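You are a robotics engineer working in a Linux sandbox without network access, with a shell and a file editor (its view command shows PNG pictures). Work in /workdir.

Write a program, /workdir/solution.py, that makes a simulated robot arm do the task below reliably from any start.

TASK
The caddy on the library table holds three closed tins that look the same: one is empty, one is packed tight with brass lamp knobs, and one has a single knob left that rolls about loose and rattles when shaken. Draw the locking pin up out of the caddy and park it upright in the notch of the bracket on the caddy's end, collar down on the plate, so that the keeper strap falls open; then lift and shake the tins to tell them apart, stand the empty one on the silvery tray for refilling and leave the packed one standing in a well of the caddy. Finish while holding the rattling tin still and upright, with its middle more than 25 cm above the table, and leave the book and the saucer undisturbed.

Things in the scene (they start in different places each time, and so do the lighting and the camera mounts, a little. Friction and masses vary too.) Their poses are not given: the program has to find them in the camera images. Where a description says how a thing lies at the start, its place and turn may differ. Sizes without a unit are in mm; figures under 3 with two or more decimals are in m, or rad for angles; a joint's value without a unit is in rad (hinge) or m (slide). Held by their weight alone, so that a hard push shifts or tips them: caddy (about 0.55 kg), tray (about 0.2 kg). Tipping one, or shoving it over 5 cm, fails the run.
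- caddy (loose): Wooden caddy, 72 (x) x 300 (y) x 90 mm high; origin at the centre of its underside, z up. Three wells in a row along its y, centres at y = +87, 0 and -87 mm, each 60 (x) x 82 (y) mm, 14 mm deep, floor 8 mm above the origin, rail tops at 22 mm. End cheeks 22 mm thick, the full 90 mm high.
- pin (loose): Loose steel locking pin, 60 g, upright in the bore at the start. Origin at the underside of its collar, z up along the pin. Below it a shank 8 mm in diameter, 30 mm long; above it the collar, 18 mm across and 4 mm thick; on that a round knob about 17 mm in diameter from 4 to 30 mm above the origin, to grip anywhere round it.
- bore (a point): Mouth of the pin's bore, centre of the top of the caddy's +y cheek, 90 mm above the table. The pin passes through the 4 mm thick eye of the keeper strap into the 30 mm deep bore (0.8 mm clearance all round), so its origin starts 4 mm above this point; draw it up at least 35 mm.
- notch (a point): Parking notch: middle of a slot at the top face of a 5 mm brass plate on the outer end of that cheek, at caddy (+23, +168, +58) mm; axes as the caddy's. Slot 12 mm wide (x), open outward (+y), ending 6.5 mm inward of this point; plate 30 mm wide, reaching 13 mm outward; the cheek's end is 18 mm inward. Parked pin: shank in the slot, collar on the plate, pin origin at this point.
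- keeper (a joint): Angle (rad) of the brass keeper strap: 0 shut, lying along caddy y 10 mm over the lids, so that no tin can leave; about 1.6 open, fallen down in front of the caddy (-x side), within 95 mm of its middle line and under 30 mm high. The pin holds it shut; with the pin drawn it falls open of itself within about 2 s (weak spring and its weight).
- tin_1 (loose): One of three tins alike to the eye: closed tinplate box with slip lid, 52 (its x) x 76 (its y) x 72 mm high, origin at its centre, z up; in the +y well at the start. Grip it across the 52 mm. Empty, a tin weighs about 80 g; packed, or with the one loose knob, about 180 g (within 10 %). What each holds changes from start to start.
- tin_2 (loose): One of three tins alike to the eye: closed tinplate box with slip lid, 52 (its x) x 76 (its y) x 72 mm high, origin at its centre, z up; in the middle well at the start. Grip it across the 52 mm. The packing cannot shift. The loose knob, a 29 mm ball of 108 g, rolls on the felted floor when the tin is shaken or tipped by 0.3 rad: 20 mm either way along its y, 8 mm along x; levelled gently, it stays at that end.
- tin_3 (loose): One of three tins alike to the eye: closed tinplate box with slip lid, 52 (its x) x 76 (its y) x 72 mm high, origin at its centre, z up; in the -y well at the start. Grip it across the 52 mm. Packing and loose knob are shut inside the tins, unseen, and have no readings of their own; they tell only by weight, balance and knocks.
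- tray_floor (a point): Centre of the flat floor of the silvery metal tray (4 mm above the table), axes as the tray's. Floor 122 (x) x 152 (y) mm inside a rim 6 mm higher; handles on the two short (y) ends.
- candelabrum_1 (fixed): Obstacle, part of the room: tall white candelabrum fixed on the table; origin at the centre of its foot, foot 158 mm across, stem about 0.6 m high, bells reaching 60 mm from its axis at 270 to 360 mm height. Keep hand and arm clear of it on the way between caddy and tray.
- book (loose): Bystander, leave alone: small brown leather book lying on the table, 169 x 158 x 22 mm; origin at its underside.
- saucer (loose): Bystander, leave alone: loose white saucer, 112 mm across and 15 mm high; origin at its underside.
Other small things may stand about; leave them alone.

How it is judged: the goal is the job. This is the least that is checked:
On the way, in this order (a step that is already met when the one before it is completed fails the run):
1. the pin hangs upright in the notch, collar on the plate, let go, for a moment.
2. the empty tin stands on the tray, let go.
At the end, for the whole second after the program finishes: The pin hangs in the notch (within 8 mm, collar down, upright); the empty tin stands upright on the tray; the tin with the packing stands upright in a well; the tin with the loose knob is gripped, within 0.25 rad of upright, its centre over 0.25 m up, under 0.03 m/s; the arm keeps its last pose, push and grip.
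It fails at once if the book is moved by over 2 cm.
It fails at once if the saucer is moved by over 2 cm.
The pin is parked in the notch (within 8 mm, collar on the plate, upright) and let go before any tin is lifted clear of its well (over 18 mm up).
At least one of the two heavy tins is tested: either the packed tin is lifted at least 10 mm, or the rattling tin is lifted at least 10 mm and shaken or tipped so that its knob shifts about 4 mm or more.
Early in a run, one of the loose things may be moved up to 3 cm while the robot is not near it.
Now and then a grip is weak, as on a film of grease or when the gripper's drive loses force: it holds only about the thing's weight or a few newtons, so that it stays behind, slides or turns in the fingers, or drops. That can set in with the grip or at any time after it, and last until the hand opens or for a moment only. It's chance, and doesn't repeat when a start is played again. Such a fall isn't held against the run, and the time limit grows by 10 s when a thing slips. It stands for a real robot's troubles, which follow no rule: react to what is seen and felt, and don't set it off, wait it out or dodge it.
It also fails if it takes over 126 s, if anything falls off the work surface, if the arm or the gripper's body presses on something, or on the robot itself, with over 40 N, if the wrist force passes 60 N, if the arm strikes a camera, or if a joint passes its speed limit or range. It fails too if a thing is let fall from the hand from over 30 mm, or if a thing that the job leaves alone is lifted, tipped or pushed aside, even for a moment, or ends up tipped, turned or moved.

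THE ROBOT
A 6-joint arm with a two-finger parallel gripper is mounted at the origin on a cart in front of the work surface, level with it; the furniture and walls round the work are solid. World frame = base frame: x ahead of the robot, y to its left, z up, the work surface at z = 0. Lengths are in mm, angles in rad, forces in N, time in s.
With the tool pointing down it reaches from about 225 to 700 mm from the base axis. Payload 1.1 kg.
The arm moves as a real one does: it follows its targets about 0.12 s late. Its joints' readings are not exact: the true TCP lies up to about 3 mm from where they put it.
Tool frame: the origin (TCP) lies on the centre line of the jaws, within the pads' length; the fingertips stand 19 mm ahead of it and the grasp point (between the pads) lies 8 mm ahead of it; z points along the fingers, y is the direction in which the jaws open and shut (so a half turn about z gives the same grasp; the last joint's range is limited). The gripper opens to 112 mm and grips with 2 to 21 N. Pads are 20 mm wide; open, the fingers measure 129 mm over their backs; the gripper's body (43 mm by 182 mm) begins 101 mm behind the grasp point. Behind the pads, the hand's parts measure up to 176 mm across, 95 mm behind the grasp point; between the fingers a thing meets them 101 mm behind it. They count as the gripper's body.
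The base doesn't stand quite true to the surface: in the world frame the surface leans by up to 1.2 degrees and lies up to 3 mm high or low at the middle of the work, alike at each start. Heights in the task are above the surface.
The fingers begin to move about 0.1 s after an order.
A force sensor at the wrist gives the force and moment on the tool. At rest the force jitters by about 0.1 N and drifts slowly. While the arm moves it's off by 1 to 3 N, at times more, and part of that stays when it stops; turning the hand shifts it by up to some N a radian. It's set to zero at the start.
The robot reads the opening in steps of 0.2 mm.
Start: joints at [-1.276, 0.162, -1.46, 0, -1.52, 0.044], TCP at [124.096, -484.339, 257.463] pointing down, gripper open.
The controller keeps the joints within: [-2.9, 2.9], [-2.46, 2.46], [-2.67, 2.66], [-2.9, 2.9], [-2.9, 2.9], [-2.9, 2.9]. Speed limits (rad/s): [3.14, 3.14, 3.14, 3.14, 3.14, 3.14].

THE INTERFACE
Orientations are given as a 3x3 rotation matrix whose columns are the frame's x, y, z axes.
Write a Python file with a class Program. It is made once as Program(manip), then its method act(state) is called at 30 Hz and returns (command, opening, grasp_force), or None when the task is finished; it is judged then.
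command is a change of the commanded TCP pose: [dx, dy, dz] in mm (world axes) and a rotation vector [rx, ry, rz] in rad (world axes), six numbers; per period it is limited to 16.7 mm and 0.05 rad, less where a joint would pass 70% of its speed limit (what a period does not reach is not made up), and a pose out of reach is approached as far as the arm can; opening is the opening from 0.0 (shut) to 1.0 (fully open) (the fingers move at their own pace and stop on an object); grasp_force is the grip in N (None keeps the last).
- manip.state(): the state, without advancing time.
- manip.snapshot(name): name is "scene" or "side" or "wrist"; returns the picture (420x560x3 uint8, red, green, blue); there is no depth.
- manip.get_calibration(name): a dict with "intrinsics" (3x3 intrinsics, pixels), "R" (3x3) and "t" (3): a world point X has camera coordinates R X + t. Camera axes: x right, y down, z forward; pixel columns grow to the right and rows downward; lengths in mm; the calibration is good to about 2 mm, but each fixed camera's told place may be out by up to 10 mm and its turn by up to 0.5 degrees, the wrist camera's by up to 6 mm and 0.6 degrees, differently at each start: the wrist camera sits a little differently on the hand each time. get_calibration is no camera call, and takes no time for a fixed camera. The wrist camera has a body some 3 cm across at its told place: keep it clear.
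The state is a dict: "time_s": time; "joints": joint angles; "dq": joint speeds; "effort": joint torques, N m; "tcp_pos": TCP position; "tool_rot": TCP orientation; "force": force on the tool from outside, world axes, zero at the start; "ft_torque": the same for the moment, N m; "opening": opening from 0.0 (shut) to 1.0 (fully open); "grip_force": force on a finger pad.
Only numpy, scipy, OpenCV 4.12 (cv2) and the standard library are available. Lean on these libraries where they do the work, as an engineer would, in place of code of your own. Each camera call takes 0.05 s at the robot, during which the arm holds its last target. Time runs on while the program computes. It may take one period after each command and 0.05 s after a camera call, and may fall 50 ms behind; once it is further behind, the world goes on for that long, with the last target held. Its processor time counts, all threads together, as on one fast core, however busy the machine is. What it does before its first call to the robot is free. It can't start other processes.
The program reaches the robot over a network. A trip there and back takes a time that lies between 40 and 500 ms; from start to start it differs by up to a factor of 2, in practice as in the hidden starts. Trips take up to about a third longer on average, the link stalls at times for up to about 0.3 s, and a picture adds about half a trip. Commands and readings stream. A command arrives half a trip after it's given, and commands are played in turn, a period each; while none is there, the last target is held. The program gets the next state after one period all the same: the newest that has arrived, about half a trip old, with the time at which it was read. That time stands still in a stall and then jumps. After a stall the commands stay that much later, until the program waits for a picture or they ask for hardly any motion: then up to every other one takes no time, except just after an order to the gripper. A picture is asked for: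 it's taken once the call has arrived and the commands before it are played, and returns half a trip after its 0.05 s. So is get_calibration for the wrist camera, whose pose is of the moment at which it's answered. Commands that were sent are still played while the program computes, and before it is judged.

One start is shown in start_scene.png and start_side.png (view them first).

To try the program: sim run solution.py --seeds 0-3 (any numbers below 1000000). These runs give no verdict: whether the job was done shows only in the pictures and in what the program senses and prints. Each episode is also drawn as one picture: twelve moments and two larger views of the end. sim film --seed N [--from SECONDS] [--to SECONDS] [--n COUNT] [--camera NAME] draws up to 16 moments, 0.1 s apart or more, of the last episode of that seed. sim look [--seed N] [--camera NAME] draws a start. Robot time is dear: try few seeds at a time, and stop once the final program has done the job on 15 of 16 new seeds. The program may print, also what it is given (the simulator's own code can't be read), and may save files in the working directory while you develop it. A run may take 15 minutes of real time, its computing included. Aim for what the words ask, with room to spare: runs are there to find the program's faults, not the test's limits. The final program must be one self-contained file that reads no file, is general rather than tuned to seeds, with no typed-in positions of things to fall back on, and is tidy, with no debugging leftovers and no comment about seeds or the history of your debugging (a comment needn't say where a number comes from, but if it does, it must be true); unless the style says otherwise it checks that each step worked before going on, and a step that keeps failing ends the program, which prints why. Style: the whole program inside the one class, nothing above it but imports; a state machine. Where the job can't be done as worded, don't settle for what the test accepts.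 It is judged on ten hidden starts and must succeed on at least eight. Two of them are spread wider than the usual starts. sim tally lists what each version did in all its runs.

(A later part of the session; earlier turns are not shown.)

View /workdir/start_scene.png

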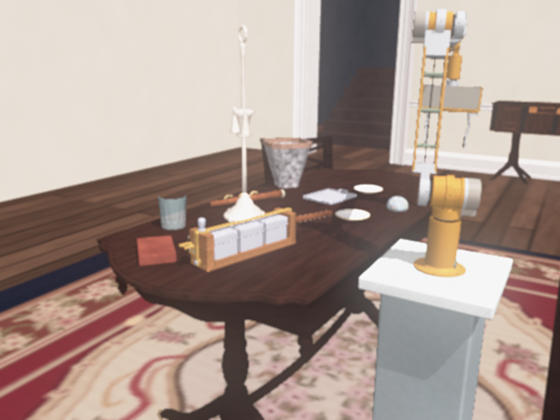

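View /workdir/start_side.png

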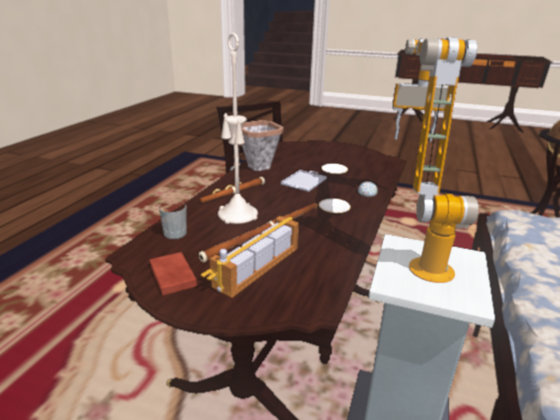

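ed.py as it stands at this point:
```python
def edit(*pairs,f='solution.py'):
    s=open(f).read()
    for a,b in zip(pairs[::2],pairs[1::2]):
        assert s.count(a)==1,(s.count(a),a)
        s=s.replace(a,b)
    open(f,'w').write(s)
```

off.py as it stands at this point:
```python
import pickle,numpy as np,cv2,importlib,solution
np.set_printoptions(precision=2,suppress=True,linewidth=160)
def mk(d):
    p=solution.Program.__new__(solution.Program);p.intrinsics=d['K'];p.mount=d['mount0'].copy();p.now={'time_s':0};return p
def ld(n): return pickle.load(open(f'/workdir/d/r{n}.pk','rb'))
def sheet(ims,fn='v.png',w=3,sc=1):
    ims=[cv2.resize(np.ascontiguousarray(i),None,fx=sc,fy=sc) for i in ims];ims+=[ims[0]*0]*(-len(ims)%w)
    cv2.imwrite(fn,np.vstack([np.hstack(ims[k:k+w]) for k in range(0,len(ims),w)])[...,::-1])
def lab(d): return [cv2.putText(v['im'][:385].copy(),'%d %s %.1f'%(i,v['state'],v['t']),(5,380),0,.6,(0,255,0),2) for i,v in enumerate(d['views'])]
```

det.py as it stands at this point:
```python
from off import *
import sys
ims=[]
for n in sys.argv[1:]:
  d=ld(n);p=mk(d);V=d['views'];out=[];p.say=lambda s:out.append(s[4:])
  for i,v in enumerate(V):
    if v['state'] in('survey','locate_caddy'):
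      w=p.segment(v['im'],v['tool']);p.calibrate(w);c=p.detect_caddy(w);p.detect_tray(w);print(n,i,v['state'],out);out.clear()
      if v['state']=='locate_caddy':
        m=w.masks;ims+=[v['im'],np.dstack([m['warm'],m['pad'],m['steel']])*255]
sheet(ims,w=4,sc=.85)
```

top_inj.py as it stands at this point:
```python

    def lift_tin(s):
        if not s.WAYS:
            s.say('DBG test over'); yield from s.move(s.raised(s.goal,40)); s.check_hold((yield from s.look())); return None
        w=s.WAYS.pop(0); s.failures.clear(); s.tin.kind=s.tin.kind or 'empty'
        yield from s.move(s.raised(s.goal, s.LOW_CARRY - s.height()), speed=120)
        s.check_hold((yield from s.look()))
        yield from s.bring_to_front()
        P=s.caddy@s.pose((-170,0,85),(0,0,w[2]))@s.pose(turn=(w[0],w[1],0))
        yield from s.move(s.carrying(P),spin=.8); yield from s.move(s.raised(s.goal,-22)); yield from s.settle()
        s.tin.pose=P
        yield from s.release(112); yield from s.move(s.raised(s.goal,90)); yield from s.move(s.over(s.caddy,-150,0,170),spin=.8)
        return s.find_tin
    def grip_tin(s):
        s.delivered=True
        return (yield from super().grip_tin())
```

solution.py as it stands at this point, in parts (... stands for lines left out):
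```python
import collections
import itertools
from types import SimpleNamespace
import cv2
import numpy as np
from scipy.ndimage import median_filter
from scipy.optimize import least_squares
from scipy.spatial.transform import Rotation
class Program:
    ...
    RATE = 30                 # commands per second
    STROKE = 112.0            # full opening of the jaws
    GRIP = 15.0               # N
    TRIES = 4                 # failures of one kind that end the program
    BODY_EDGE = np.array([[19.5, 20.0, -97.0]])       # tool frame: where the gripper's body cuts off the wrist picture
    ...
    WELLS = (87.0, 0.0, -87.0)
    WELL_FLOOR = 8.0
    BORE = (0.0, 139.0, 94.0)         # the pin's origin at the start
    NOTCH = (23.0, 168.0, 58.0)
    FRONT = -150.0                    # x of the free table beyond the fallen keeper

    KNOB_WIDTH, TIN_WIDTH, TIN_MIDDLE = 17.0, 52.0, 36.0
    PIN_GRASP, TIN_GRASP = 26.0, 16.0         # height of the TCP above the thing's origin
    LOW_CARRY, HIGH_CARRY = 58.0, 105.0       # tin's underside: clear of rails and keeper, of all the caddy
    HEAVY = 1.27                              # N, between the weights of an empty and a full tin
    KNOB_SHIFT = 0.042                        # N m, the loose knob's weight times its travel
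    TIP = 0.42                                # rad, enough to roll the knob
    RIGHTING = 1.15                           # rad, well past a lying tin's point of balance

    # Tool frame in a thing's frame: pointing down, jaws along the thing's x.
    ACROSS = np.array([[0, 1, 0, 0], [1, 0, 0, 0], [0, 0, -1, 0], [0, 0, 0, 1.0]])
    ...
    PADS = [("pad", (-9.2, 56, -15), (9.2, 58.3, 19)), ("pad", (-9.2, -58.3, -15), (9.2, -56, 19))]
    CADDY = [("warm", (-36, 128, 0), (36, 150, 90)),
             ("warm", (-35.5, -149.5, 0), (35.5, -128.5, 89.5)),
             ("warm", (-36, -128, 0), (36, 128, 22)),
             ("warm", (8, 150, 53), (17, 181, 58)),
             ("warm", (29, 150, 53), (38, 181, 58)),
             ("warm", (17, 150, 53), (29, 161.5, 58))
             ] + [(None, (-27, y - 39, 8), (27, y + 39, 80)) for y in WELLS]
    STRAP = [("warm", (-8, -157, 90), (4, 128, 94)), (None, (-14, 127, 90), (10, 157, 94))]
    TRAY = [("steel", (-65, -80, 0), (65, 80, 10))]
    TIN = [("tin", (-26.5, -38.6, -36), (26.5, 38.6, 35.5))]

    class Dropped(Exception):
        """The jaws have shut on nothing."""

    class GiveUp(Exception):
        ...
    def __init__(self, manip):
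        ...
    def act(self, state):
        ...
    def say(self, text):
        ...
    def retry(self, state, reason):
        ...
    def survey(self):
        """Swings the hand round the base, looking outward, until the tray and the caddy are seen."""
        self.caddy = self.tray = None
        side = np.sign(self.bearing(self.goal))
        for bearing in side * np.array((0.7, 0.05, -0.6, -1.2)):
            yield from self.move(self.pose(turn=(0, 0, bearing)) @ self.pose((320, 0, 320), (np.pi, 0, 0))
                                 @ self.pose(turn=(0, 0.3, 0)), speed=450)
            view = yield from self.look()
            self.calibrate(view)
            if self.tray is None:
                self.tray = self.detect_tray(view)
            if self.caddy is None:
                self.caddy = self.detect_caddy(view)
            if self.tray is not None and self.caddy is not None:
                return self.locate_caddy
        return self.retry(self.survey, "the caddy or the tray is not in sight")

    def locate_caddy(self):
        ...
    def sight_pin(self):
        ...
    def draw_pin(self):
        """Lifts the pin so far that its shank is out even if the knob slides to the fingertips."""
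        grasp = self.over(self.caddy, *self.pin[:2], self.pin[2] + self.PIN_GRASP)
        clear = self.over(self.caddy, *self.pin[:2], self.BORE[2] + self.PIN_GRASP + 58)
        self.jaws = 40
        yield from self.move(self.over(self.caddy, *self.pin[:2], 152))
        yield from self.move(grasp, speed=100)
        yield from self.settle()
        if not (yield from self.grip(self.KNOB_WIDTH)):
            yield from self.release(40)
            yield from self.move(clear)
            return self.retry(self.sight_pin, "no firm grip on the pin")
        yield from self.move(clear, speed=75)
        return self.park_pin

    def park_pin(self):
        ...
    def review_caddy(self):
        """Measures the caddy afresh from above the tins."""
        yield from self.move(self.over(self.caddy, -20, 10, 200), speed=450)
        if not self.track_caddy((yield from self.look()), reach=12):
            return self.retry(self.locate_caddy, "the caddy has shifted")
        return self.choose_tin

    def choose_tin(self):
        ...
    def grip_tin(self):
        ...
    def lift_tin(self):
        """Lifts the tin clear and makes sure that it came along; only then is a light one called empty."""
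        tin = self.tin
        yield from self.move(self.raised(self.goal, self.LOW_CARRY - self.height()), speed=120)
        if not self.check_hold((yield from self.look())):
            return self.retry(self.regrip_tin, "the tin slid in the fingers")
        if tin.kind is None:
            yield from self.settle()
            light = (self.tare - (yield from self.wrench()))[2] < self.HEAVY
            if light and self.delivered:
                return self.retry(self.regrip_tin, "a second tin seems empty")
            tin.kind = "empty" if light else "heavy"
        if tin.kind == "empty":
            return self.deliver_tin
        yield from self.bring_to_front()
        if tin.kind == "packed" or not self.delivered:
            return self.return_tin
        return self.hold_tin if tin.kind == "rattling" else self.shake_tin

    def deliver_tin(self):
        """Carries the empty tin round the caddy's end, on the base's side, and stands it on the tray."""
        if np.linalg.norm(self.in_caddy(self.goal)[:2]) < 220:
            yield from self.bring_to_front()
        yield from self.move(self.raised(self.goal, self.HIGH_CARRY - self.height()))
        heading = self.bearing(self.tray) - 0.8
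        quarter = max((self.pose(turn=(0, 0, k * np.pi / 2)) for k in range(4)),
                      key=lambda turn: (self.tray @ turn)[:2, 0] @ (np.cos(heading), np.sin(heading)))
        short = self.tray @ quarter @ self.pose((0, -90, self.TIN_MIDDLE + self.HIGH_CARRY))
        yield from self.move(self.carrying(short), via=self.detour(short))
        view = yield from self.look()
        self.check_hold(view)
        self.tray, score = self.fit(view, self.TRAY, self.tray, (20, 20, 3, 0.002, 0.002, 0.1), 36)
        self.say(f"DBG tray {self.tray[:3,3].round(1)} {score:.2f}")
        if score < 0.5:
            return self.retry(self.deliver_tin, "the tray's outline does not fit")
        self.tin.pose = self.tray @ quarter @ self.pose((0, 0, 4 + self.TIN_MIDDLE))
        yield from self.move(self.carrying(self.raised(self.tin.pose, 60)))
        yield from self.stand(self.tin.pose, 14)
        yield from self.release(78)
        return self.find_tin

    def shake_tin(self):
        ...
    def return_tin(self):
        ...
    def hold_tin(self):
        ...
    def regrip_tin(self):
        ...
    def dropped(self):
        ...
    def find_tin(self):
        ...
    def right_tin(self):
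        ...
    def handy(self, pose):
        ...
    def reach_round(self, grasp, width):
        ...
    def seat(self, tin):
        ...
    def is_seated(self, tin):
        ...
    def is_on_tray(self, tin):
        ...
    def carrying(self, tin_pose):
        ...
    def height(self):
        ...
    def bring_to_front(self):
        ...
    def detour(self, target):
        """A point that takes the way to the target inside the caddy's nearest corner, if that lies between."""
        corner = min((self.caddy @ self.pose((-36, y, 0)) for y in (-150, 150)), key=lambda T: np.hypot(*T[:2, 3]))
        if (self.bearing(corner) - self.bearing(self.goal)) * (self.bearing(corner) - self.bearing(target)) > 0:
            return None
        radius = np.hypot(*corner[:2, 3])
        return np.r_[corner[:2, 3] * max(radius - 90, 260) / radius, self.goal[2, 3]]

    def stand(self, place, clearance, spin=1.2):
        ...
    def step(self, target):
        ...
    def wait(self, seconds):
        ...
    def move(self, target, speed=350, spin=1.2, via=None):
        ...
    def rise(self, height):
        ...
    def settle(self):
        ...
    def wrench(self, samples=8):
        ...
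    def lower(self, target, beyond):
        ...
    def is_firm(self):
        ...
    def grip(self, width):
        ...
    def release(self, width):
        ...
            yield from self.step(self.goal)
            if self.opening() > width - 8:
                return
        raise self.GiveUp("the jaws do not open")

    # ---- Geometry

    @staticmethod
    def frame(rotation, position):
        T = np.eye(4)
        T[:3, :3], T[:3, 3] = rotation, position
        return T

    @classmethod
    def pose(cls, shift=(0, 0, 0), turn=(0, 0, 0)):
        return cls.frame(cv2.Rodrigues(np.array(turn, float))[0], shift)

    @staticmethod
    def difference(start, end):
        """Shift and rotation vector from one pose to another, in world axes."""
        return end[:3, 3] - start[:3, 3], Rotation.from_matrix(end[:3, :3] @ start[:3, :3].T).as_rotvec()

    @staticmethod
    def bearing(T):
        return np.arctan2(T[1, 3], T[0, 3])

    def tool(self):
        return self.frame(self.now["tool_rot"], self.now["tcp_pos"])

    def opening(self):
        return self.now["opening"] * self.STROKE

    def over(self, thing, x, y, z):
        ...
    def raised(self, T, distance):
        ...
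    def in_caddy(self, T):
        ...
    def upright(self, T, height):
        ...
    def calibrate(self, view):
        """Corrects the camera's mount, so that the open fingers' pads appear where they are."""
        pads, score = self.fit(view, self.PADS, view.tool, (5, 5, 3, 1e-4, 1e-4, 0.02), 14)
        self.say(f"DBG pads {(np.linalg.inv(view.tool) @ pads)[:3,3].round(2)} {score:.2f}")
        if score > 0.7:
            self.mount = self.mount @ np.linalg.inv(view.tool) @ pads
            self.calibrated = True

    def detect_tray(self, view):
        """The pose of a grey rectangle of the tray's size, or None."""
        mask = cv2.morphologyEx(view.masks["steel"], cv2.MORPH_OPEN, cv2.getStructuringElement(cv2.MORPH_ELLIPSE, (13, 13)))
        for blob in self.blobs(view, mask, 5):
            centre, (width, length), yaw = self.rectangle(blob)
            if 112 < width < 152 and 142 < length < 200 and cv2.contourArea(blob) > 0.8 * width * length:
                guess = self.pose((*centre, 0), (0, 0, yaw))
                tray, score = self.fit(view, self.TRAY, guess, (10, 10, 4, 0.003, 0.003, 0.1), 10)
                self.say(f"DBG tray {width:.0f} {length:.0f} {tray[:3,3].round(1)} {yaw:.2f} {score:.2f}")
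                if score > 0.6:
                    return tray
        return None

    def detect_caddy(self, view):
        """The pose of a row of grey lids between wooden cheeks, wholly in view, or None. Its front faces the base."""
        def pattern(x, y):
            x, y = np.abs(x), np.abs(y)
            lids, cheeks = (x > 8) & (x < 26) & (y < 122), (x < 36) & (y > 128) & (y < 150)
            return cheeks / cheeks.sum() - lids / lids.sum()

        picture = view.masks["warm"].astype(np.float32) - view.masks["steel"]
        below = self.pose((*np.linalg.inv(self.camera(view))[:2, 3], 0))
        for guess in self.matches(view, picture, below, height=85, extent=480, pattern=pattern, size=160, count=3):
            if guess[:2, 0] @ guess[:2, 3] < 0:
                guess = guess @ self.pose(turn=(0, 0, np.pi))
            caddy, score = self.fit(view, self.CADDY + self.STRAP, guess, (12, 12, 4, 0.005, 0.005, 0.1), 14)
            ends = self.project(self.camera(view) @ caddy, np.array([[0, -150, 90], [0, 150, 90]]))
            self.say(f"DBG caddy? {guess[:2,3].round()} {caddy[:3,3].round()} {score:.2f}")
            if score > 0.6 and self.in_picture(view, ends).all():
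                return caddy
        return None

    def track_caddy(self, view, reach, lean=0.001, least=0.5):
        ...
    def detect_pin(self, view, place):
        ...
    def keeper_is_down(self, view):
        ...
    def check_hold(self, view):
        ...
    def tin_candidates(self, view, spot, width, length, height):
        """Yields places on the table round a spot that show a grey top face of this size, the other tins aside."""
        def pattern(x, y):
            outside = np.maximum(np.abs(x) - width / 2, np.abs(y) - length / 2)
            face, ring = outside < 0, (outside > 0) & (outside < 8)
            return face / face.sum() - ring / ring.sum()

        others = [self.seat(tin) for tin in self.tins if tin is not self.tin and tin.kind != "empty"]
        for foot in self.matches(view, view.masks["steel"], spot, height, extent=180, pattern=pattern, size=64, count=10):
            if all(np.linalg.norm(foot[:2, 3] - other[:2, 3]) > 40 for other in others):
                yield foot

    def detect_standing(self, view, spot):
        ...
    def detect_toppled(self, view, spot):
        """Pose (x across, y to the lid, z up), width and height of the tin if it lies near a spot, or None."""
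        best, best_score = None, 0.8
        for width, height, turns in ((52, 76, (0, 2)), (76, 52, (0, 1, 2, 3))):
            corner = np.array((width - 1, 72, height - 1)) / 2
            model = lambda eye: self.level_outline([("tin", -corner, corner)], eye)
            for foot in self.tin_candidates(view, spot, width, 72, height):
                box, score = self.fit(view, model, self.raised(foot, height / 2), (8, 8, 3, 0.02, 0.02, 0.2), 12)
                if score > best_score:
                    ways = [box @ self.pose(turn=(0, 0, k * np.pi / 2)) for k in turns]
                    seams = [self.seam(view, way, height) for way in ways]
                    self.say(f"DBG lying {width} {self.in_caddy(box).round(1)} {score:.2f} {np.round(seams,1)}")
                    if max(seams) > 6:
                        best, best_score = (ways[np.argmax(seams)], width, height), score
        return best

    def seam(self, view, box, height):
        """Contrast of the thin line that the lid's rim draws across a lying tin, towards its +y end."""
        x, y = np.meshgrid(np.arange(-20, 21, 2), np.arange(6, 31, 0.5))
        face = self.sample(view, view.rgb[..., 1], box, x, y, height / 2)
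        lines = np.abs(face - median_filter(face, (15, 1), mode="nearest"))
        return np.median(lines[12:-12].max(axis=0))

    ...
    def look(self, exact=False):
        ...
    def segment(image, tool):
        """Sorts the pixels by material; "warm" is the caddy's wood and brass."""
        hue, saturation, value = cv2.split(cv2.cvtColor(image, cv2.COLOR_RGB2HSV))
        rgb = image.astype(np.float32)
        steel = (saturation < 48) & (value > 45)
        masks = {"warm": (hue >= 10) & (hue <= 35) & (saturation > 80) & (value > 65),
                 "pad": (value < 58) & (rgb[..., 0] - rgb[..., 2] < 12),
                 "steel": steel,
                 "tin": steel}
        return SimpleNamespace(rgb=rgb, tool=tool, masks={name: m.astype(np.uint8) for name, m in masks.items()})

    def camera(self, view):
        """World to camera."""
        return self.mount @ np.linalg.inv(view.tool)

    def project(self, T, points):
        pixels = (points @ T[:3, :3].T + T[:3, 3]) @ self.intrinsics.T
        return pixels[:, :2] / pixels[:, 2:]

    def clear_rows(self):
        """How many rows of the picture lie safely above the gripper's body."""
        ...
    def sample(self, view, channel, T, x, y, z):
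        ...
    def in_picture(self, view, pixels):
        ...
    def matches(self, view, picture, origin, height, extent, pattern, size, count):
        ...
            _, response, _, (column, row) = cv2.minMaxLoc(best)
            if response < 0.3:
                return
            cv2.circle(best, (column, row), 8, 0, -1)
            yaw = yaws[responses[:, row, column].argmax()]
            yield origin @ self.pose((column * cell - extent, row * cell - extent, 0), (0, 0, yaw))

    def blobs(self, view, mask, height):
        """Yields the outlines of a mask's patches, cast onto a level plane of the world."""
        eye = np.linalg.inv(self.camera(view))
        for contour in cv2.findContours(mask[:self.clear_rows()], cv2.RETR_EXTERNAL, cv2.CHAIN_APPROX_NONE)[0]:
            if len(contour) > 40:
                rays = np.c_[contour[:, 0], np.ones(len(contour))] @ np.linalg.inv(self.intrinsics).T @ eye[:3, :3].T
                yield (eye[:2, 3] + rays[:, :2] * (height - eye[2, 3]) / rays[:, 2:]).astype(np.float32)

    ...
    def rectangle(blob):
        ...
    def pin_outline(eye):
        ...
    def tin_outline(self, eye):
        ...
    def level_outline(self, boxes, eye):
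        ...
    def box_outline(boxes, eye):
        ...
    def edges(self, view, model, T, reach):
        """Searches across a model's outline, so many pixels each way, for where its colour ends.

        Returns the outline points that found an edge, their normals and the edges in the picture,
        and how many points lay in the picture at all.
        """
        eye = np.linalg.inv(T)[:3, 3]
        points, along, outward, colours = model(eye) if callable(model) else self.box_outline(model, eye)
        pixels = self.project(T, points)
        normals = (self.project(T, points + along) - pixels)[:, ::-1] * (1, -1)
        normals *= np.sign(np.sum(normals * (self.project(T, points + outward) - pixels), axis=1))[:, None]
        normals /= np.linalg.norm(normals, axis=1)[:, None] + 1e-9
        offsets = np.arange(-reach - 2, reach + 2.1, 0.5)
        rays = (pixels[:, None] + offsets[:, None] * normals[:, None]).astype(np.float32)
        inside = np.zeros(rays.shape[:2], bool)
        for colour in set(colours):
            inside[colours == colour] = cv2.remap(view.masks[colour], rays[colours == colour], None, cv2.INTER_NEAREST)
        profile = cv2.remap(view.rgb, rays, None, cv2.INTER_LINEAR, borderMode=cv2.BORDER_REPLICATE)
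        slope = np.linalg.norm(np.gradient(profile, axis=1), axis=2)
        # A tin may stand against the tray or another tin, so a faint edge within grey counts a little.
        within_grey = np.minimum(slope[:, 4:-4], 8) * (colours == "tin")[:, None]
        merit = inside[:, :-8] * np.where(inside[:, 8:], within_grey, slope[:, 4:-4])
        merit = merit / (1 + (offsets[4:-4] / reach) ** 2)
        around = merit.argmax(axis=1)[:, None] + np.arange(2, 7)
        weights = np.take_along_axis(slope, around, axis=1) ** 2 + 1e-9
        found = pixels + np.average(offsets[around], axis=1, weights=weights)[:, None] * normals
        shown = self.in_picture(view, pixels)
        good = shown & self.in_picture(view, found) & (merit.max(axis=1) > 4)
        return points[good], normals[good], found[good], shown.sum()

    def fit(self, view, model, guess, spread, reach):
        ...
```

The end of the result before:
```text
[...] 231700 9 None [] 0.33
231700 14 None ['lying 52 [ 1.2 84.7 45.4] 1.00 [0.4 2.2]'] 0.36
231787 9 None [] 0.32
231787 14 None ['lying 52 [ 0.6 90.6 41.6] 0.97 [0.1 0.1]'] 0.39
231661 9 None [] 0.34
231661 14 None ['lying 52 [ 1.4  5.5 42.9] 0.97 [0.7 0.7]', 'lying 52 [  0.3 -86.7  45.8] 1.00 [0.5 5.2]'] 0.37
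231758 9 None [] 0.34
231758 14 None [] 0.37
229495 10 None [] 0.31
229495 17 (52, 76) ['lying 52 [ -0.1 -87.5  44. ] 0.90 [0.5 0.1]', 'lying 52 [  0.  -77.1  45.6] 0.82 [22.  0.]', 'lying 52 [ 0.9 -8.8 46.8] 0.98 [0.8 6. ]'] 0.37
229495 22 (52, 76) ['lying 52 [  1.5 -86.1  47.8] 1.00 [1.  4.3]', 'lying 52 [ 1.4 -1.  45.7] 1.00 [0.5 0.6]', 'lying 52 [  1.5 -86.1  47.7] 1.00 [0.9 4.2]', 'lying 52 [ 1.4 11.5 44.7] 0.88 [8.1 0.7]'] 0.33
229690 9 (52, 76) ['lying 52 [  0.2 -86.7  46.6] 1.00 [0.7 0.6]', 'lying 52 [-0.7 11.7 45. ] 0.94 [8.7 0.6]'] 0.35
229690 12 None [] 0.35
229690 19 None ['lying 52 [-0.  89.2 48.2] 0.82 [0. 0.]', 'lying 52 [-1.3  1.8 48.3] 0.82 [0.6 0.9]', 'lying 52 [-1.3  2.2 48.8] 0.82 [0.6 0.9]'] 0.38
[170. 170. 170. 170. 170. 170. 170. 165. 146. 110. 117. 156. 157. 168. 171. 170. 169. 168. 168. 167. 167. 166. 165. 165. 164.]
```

```bash
cd /workdir; python3 - <<'E'
from ed import edit
edit('np.arange(6, 31, 0.5)','np.arange(4, 28, 0.5)','max(seams) > 6','max(seams) > 16','best, best_score = None, 0.8\n','best, best_score = None, 0.85\n')
edit("yield from s.release(112); yield from s.move(s.raised(s.goal,90))","yield from s.release(112); yield from s.move(s.goal@s.pose((0,0,-70))); yield from s.move(s.raised(s.goal,60))",f='top_inj.py')
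E
cat solution.py wrap.py top_inj.py > i3.py; echo "    WAYS=[(1.05,0,0.3),(-1.05,0,-0.3)]" >> i3.py; sim run i3.py --seeds 9 | grep -v -e 'DBG pads' -e 'DBG caddy'
cat solution.py wrap.py top_inj.py > i4.py; echo "    WAYS=[(0,-0.95,-1.3)]" >> i4.py; sim run i4.py --seeds 10 | grep -v -e 'DBG pads' -e 'DBG caddy'
```

```text
seed 9: ran (95.36 s, 1.87 s of it while the program computed)
  peaks (forces smoothed over 0.04 s; joint_speed as a share of its limit): {'wrist_N': 5.87, 'joint_speed': 0.5}
  printed:
      3.9 s: DBG tray 134 183 [ 560.5 -413.5    5.4] 0.42 0.92
     10.1 s: DBG knob [0. 0. 0.] 0.00
     10.1 s: DBG knob [-1.7  0.7  0.2] 0.97
     19.1 s: DBG gap 0.3 [1.2 1.7 1.9]
     22.1 s: DBG knob [1.3 3.1 0. ] 1.00
     22.1 s: pin parked, keeper open
     27.3 s: the tin from the well at +87 mm pulls 0.83 N
     28.5 s: DBG hold [-0.2 -1.6 -0.2] -0.007 0.98
     37.8 s: DBG tin [-166.4   -2.    31.5] [0. 0. 1.] 0.33
     37.8 s: DBG tin [-155.8  -38.    32.7] [0.   0.04 1.  ] 0.97
     37.8 s: DBG lying 52 [-155.9  -36.8   38.8] 1.00 [ 2.7 39.7]
     37.8 s: the tin has toppled; trying again
     42.4 s: DBG gap 2.0 [0.1 0.  0.1]
     48.2 s: DBG gap 6.8 [2.3 3.1 4.2]
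     52.8 s: DBG tin [-160.8    0.    33.9] [0.   0.01 1.  ] 0.47
     52.8 s: DBG tin [-157.7   30.1   33.8] [0.01 0.01 1.  ] 0.36
     52.8 s: DBG tin [-161.    17.6   34.6] [0.01 0.02 1.  ] 1.00
     52.8 s: DBG lying 52 [-160.8   18.5   43. ] 0.92 [0.4 0.6]
     52.8 s: the tin from the well at +87 mm must be taken again; trying again
     57.5 s: DBG gap 2.0 [0.3 0.2 0.3]
     60.5 s: the tin from the well at +87 mm pulls 0.90 N
     61.8 s: DBG hold [-0.4 -0.7  1.8] 0.029 1.00
     70.3 s: DBG tin [-169.3   -0.2   31.1] [0.01 0.01 1.  ] 0.28
     70.3 s: DBG tin [-157.8   35.7   26.1] [0.   0.04 1.  ] 0.91
     70.3 s: DBG tin [-173.    29.5   31.9] [0.01 0.02 1.  ] 0.61
     70.3 s: DBG tin [-168.8   39.3   23.2] [0.01 0.02 1.  ] 0.55
     70.3 s: DBG tin [-152.7   45.5   35.4] [0.01 0.   1.  ] 0.28
     70.3 s: DBG tin [-333.6 -125.6   35.5] [ 0.02 -0.01  1.  ] 0.27
     70.3 s: DBG tin [-314.1 -144.1   33.9] [0.01 0.   1.  ] 0.29
     70.3 s: DBG tin [-281.6 -144.    36. ] [0.01 0.01 1.  ] 0.00
     70.3 s: DBG tin [ -27.8 -145.8   44. ] [0.01 0.01 1.  ] 0.00
     70.3 s: DBG lying 52 [-158.6   36.4   37.9] 1.00 [63.8  3.6]
     70.3 s: the tin has toppled; trying again
     75.0 s: DBG gap 2.0 [-0.   0.1  0.1]
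     81.0 s: DBG gap 4.3 [1.4 2.4 3.3]
     85.6 s: DBG tin [-156.9   -0.3   34. ] [-0.01  0.01  1.  ] 0.66
     85.6 s: DBG tin [-157.   -19.9   34.2] [-0.  0.  1.] 1.00
     85.6 s: DBG lying 52 [-157.2  -19.    41. ] 1.00 [0.7 2.7]
     85.6 s: the tin from the well at +87 mm must be taken again; trying again
     90.1 s: DBG gap 2.0 [-0. -0.  0.]
     92.7 s: the tin from the well at +87 mm pulls 0.70 N
     92.7 s: DBG test over
     93.8 s: DBG hold [-0.1 -0.1  2.5] 0.014 1.00
    /workdir/d/r241082.pk mount shift [-0.66 -2.46  3.04]
seed 9 drawn, picture: /workdir/pics/film_15_9.png
1 run
seed 10: ran (51.13 s, 0.76 s of it while the program computed)
  peaks (forces smoothed over 0.04 s; joint_speed as a share of its limit): {'wrist_N': 6.1, 'joint_speed': 0.45}
  printed:
      2.1 s: DBG tray 135 166 [ 531.1 -432.6   -3.1] 3.10 0.85
     10.0 s: DBG knob [-0.  0.  0.] 0.00
     10.0 s: DBG knob [-2.   0.1  0.6] 0.94
     19.1 s: DBG gap 0.4 [1.6 1.9 2.6]
     22.0 s: DBG knob [0.5 2.1 0.6] 1.00
     22.0 s: pin parked, keeper open
     27.4 s: the tin from the well at +87 mm pulls 1.78 N
     28.6 s: DBG hold [ 0.3 -0.4  0.8] -0.023 0.97
     39.8 s: DBG tin [-167.8   -3.5   39.2] [0.03 0.01 1.  ] 0.44
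     39.8 s: DBG tin [-177.6  -18.5   32.3] [0.01 0.01 1.  ] 1.00
     39.8 s: DBG lying 52 [-176.9  -16.2   44.8] 1.00 [1.  0.8]
     39.8 s: the tin from the well at +87 mm must be taken again; trying again
     45.7 s: DBG gap 2.1 [0.2 0.1 0.3]
     48.5 s: the tin from the well at +87 mm pulls 1.76 N
     48.5 s: DBG test over
     49.6 s: DBG hold [-0.  -0.3  2.6] 0.013 0.98
    /workdir/d/r241794.pk mount shift [ 2.68  4.23 -1.33]
seed 10 drawn, picture: /workdir/pics/film_16_10.png
1 run
```

```bash
cd /workdir; python3 - <<'E'
from off import *
from scipy.optimize import least_squares
d=ld(241082);e=ld(241794);sheet(lab(d)[:2]+lab(e)[:2]+[lab(d)[i] for i in (9,10)],w=2)
L=d['log'];q=np.array([s['joints'] for s in L]);p=np.array([s['tcp_pos'] for s in L]);R=np.array([s['tool_rot'] for s in L])
def f(x):
    w=p-R[:,:,2]*x[0];r=np.cos(q[:,0])*w[:,0]+np.sin(q[:,0])*w[:,1]
    return np.r_[r-x[1]*np.sin(q[:,1])-x[2]*np.sin(q[:,1]-q[:,2]),w[:,2]-x[3]-x[1]*np.cos(q[:,1])-x[2]*np.cos(q[:,1]-q[:,2])]
r=least_squares(f,[300,400,400,180],loss='soft_l1');print(r.x,np.abs(r.fun).mean(),q.min(0),q.max(0))
E
```

View /workdir/v.png

```text
[289.03 382.14 438.67 191.76] 3.7304122336035084 [-1.28 -0.59 -2.39 -0.44 -2.27 -2.56] [ 0.95  0.95 -1.02  1.34 -0.87  0.11]
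```

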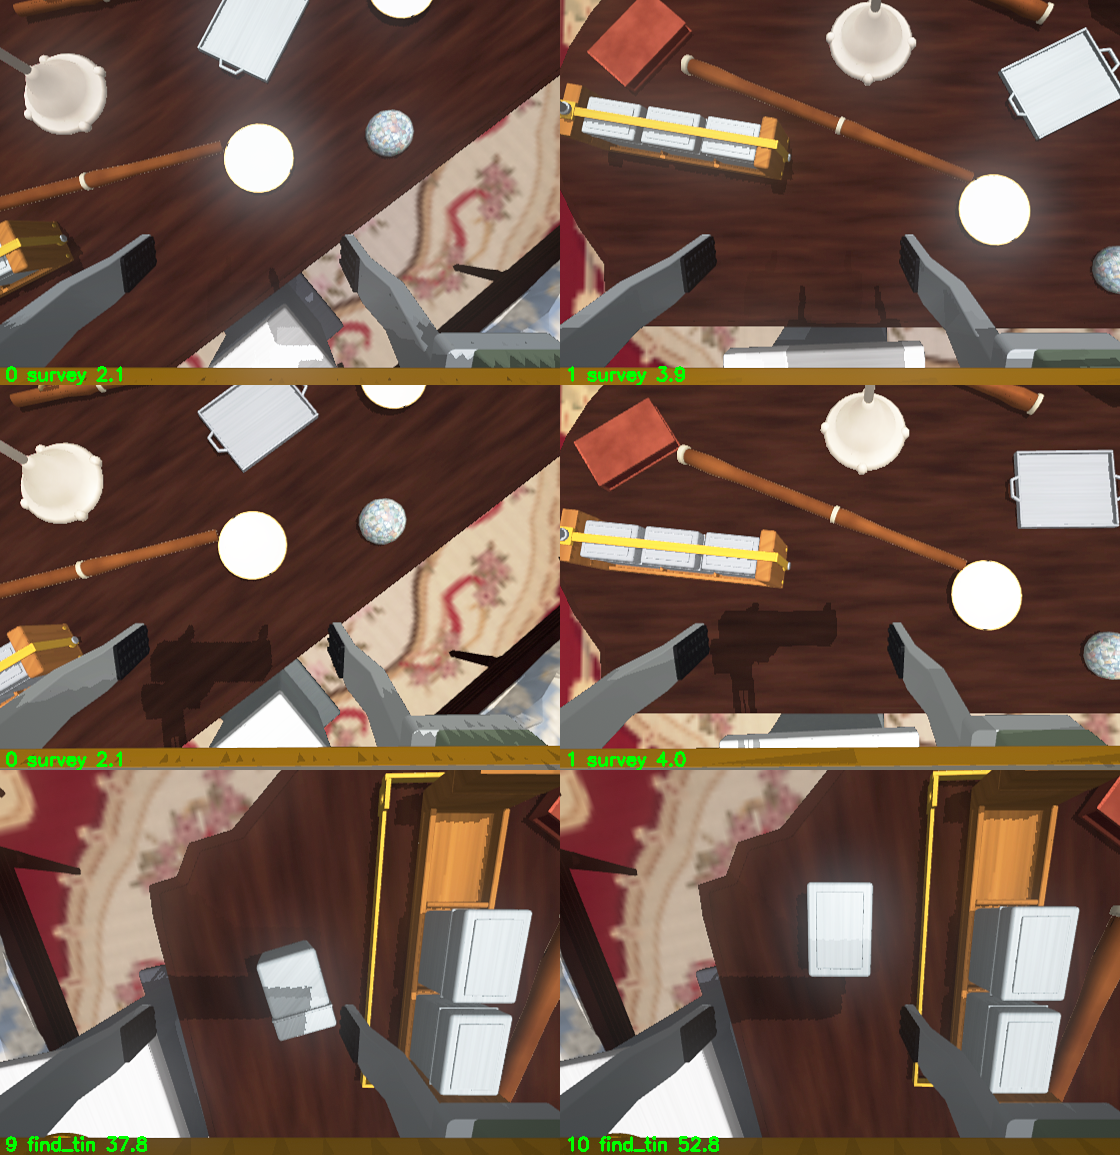

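```bash
cd /workdir; python3 - <<'E'
from ed import edit
s=open('solution.py').read()
a=s.index('    def detect_tray');b=s.index('    def detect_caddy')
s=s[:a]+'''    def detect_tray(self, view):
        """The pose of a grey rectangle of the tray's size, its middle well in view, or None."""
        for guess in self.matches(view, view.masks["steel"], self.below(view), height=8, extent=520,
                                  pattern=self.rectangle(130, 160, 16), size=125, count=6):
            tray, score = self.fit(view, self.TRAY, guess, (10, 10, 4, 0.003, 0.003, 0.1), 12)
            inner = self.project(self.camera(view) @ tray, np.array(list(itertools.product((-45, 45), (-55, 55), [4]))))
            self.say(f"DBG tray {tray[:3,3].round(1)} {score:.2f}")
            if score > 0.75 and self.in_picture(view, inner).all():
                return tray
        return None

'''+s[b:]
a=s.index('    def blobs(self');b=s.index('    @staticmethod\n    def pin_outline')
s=s[:a]+'''    @staticmethod
    def rectangle(width, length, margin):
        """The pattern of a filled rectangle with a clear margin round it."""
        def pattern(x, y):
            outside = np.maximum(np.abs(x) - width / 2, np.abs(y) - length / 2)
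            face, ring = outside < 0, (outside > 0) & (outside < margin)
            return face / face.sum() - ring / ring.sum()
        return pattern

'''+s[b:]
s=s.replace('("tin", ','("sheet", ').replace('"tin": steel','"sheet": steel').replace('colours == "tin"','colours == "sheet"').replace('TRAY = [("steel"','TRAY = [("sheet"')
open('solution.py','w').write(s)
edit('''        def pattern(x, y):
            outside = np.maximum(np.abs(x) - width / 2, np.abs(y) - length / 2)
            face, ring = outside < 0, (outside > 0) & (outside < 8)
            return face / face.sum() - ring / ring.sum()

''','','''height, extent=180, pattern=pattern, size=64, count=10):''','''height, extent=180,
                                 pattern=self.rectangle(width, length, 8), size=64, count=10):''',
'''        below = self.pose((*np.linalg.inv(self.camera(view))[:2, 3], 0))
        for guess in self.matches(view, picture, below, height=85, extent=480, pattern=pattern, size=160, count=3):''',
'''        for guess in self.matches(view, picture, self.below(view), height=85, extent=480,
                                  pattern=pattern, size=160, count=3):''',
'''    def project(self''','''    def below(self, view):
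        """The world's frame, shifted to under the camera."""
        return self.pose((*np.linalg.inv(self.camera(view))[:2, 3], 0))

    def project(self''',
'# A tin may stand against the tray or another tin, so a faint edge within grey counts a little.','# Sheet metal is often seen against more of it, so there an edge within grey counts a little.',
'"warm" is the caddy\'s wood and brass.','"warm" is the caddy\'s wood and brass, "sheet" the tins and tray.',
'(0.7, 0.05, -0.6, -1.2)','(0.7, -0.2, -0.9, 0.25)','(0, 0.3, 0)), speed=450','(0, 0.42, 0)), speed=450',
'''        yield from self.move(self.over(self.caddy, -20, 10, 200), speed=450)
''','''        target = self.over(self.caddy, -20, 10, 200)
        yield from self.move(target, speed=500, via=self.detour(target))
''',
'''        """A point that takes the way to the target inside the caddy's nearest corner, if that lies between."""
''','''        """A point that bends the way between caddy and tray towards the base; None for any other way.

        It lies inside the caddy's nearest corner, which also keeps the hand off the candelabrum beyond.
        """
''',
'''        yield from self.move(clear, speed=75)
        return self.park_pin
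''','''        yield from self.move(clear, speed=75)
        return self.park_pin
''',
'''        if not (yield from self.grip(self.KNOB_WIDTH)):
            yield from self.release(40)
''','''        gripped = yield from self.grip(self.KNOB_WIDTH)
        if gripped:
            yield from self.move(self.raised(grasp, 8), speed=50)
            yield from self.settle()
        if not (gripped and self.is_firm()):
            yield from self.move(grasp, speed=50)
            yield from self.release(40)
''',
'"""Lifts the pin so far that its shank is out even if the knob slides to the fingertips."""','"""Tries the grip, then lifts so far that the shank is out even if the knob slides to the fingertips."""',
'''            yield from self.bring_to_front()
        yield from self.move(self.raised(self.goal, self.HIGH''','''            yield from self.bring_to_front()
            if not self.is_firm():
                return self.retry(self.regrip_tin, "the grip has weakened")
        yield from self.move(self.raised(self.goal, self.HIGH''',
'HEAVY = 1.27 ','HEAVY = 1.35 ',
'''        return self.hold_tin if tin.kind == "rattling" else self.shake_tin
''','''        if self.now["time_s"] > self.LATE and any(other.kind == "packed" for other in self.tins):
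            tin.kind = "rattling"
        return self.hold_tin if tin.kind == "rattling" else self.shake_tin
''',
'''    TRIES = 4 ''','''    LATE = 108.0              # s, after which the last tin is taken to rattle without being shaken too
    TRIES = 4 ''')
E
cat > clear.py <<'E'
from off import *
import sys,itertools
d=ld(241082);p=mk(d);X=[]
for i,px in ((0,(66,93)),(1,(310,42))):
    v=d['views'][i];W=v['tool']@np.linalg.inv(v['mount']);r=W[:3,:3]@np.linalg.inv(d['K'])@[*px,1];X.append(W[:3,3]+r*(12-W[2,3])/r[2])
c=np.mean(X,0)[:2];print(X)
pts=np.array([(x,y,z) for x in(-22,22) for y in np.linspace(-95,95,9) for z in(-93,-150)]+[(85,22,-153),(70,40,-153)])
for n in sys.argv[1:]:
    L=ld(n)['log'];m=[(np.hypot(*((pts@np.array(s['tool_rot']).T+s['tcp_pos'])[:,:2]-c).T).min()-60,s['state'],np.hypot(*s['tcp_pos'][:2])) for s in L];print(n,min(m)[:2],'min r',round(min(x[2] for x in m)))
E
python3 clear.py 231700 231787 231661 231758 229495 235166; python3 det.py 231700 231787 231661 231758 229495 241082 241794 239257 235166| sed "s/'pads[^']*', //; s/'caddy[^']*',\? \?//g"
```

```text
[array([ 642.34, -109.32,   12.  ]), array([ 644.57, -102.93,   12.  ])]
231700 (np.float64(83.2786829287162), 'review_caddy') min r 283
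231787 (np.float64(42.89424484437059), 'review_caddy') min r 305
231661 (np.float64(40.905766455535456), 'review_caddy') min r 277
231758 (np.float64(40.962668769834494), 'review_caddy') min r 276
229495 (np.float64(33.4857214994224), 'choose_tin') min r 303
235166 (np.float64(26.264423549899874), 'review_caddy') min r 295
231700 0 survey ['tray [ 437.1 -398.7   -3.6] 0.99']
231700 1 survey ['tray [ 434.6 -395.8    4.9] 0.99']
231700 2 locate_caddy ['tray [ 628.  -110.2    6.9] 0.40', 'tray [109.   91.9  -0.1] 0.54', 'tray [ 648.9 -118.    -2.5] 0.18', 'tray [100.9 -34.7   0.7] 0.32', 'tray [ 594.6 -109.3    2.3] 0.26', 'tray [ 642.1 -145.    -0.3] 0.27']
231787 0 survey ['tray [ 433.2 -413.8   -5.1] 0.99']
231787 1 survey ['tray [ 430.3 -411.6    3.3] 0.98']
231787 2 locate_caddy ['tray [127.7 116.3   0.3] 0.22', 'tray [ 79.9 115.7   0.9] 0.29', 'tray [619.6 -88.6   0.2] 0.29', 'tray [ 655.7 -122.4    0.4] 0.28', 'tray [596.1 -68.5  -0. ] 0.25', 'tray [173.6 103.    0. ] 0.00']
231661 0 survey ['tray [ 503.3 -438.4   -4.8] 0.93']
231661 1 survey ['tray [ 515.7 -424.6    6.1] 0.99']
231661 2 locate_caddy ['tray [ 645.5 -121.    -0.6] 0.30', 'tray [124.5  46.6   0.8] 0.40', 'tray [ 8.8 80.4 -0.4] 0.30', 'tray [ 606.1 -116.     1.1] 0.33', 'tray [123.7  86.   -1.1] 0.28', 'tray [ 27.8 132.4  -1.3] 0.19']
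231758 0 survey ['tray [ 493.1 -371.7   -6.2] 0.99']
231758 1 survey ['tray [ 510.7 -380.8   -2.3] 0.99']
231758 2 locate_caddy ['tray [116.3  -0.8  -0.8] 0.26', 'tray [ 635.8 -114.3   -1.2] 0.27', 'tray [ 628.3 -149.5   -0. ] 0.16', 'tray [ 603.  -130.9    3.1] 0.27', 'tray [-30.3  15.    3.9] 0.52', 'tray [121.1  77.2  -1. ] 0.41']
229495 0 survey ['tray [ 488.3 -425.6   -5.3] 0.95']
229495 1 survey ['tray [ 513.4 -439.7   -6.9] 0.99']
229495 2 survey ['tray [ 632.  -108.8    0.8] 0.27', 'tray [122.6  89.4   0.3] 0.75', 'tray [-11.  385.6  -1.8] 0.17', 'tray [126.5 159.1   0.6] 0.38', 'tray [167.5 103.6   0.6] 0.08', 'tray [-61.5 384.2  -1.1] 0.44']
229495 3 locate_caddy ['tray [117.5  40.7  -0.1] 0.35', 'tray [645.  -80.5   1.9] 0.20', 'tray [603.4 -34.9  -1.5] 0.14', 'tray [37.4 38.1  0. ] 0.00', 'tray [121.2  94.4   0.3] 0.27', 'tray [48.7 90.7 -0.3] 0.18']
241082 0 survey ['tray [ 547.7 -425.9   -6.7] 0.99', 'tray [659.6 -95.7   2.2] 0.29', 'tray [ 361.7 -310.     0.2] 0.16', 'tray [ 112.2 -135.7    0.8] 0.73', 'tray [ 629.6 -113.6    2.7] 0.30', 'tray [ -92. -444.    0.] 0.00']
241082 1 survey ['tray [ 560.4 -413.2    5.6] 1.00']
241082 2 survey ['tray [117.8 190.2  -0.2] 0.43', 'tray [ 638.9 -110.8    0.1] 0.27', 'tray [-20.7 381.2  -0.8] 0.11', 'tray [628.8 -53.1   2.5] 0.23', 'tray [151.8 155.2   2.8] 0.12', 'tray [  6.2 350.1  -0.3] 0.38']
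241082 3 locate_caddy ['tray [639.7 -94.8   1. ] 0.16', 'tray [616.7 -69.9   0.7] 0.27', 'tray [73.3 46.1  0. ] 0.36', 'tray [112.9  36.2  -2. ] 0.20', 'tray [ 667.  -121.     1.8] 0.33', 'tray [125.9 100.2   0.8] 0.34']
241794 0 survey ['tray [ 530.9 -432.6   -2.8] 0.93', 'tray [659.7 -97.3   4.1] 0.29', 'tray [ 112.2 -134.8    0.8] 0.71', 'tray [374.2 126.8  -0.2] 0.15', 'tray [ 532.3 -393.9   -2.5] 0.41', 'tray [ -99.8 -450.6    0. ] 0.00']
241794 1 survey ['tray [ 531.6 -434.4   -4. ] 0.95']
241794 2 survey ['tray [ 631.1 -108.1    0.6] 0.30', 'tray [122.9  90.6   0.6] 0.79', 'tray [ -9.8 388.7  -0.6] 0.08', 'tray [163.1 107.5  -0.4] 0.10', 'tray [ -2.6 355.2   0.8] 0.35', 'tray [659.8 -97.5  -0.6] 0.33']
241794 3 locate_caddy ['tray [ 640.2 -103.5   -0.2] 0.27', 'tray [115.9  19.4  -1.3] 0.24', 'tray [ 663.6 -117.8    0.4] 0.29', 'tray [577.7 -59.6  -0.9] 0.21', 'tray [36.3 13.1  0. ] 0.00', 'tray [122.3  82.    3.4] 0.47']
239257 0 survey ['tray [ 503.5 -437.    -6.8] 0.97', 'tray [ 135.4 -154.1    1.2] 0.23', 'tray [354.8 128.7  -0.5] 0.19', 'tray [ 500.3 -398.9  -11.7] 0.43', 'tray [ 509.9 -472.7  -10.7] 0.54', 'tray [  17.3 -300.1   -0.9] 0.28']
239257 1 survey ['tray [ 516.7 -433.3    2.1] 0.98']
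239257 2 survey ['tray [118.2 187.9   0.8] 0.40', 'tray [ 637.  -113.2    1.1] 0.25', 'tray [-13.2 383.8  -0.9] 0.10', 'tray [128.1 160.1   0.3] 0.44', 'tray [628.6 -58.2   1.6] 0.23', 'tray [284.7 -56.9   0.5] 0.13']
239257 3 locate_caddy ['tray [638.9 -97.6  -0.5] 0.26', 'tray [122.9  81.8  -2.1] 0.50', 'tray [57.2 89.9  1.6] 0.24', 'tray [608.3 -70.7   2.2] 0.27', 'tray [ 666.7 -125.7    0. ] 0.25', 'tray [ 698.1 -122.1    1.5] 0.19']
235166 0 survey ['tray [ 519.7 -374.2   -9.1] 0.99']
235166 1 survey ['tray [ 512.9 -372.5    0.7] 0.98']
235166 2 locate_caddy ['tray [ 632.9 -109.9    0.7] 0.42', 'tray [107.6  92.   -1.2] 0.48', 'tray [ 92.5 -61.7   0.2] 0.23', 'tray [ 34.4 -51.5   0. ] 0.00', 'tray [618.8 -79.1  -0.5] 0.26', 'tray [ 647.6 -155.1   -3.6] 0.24']
```

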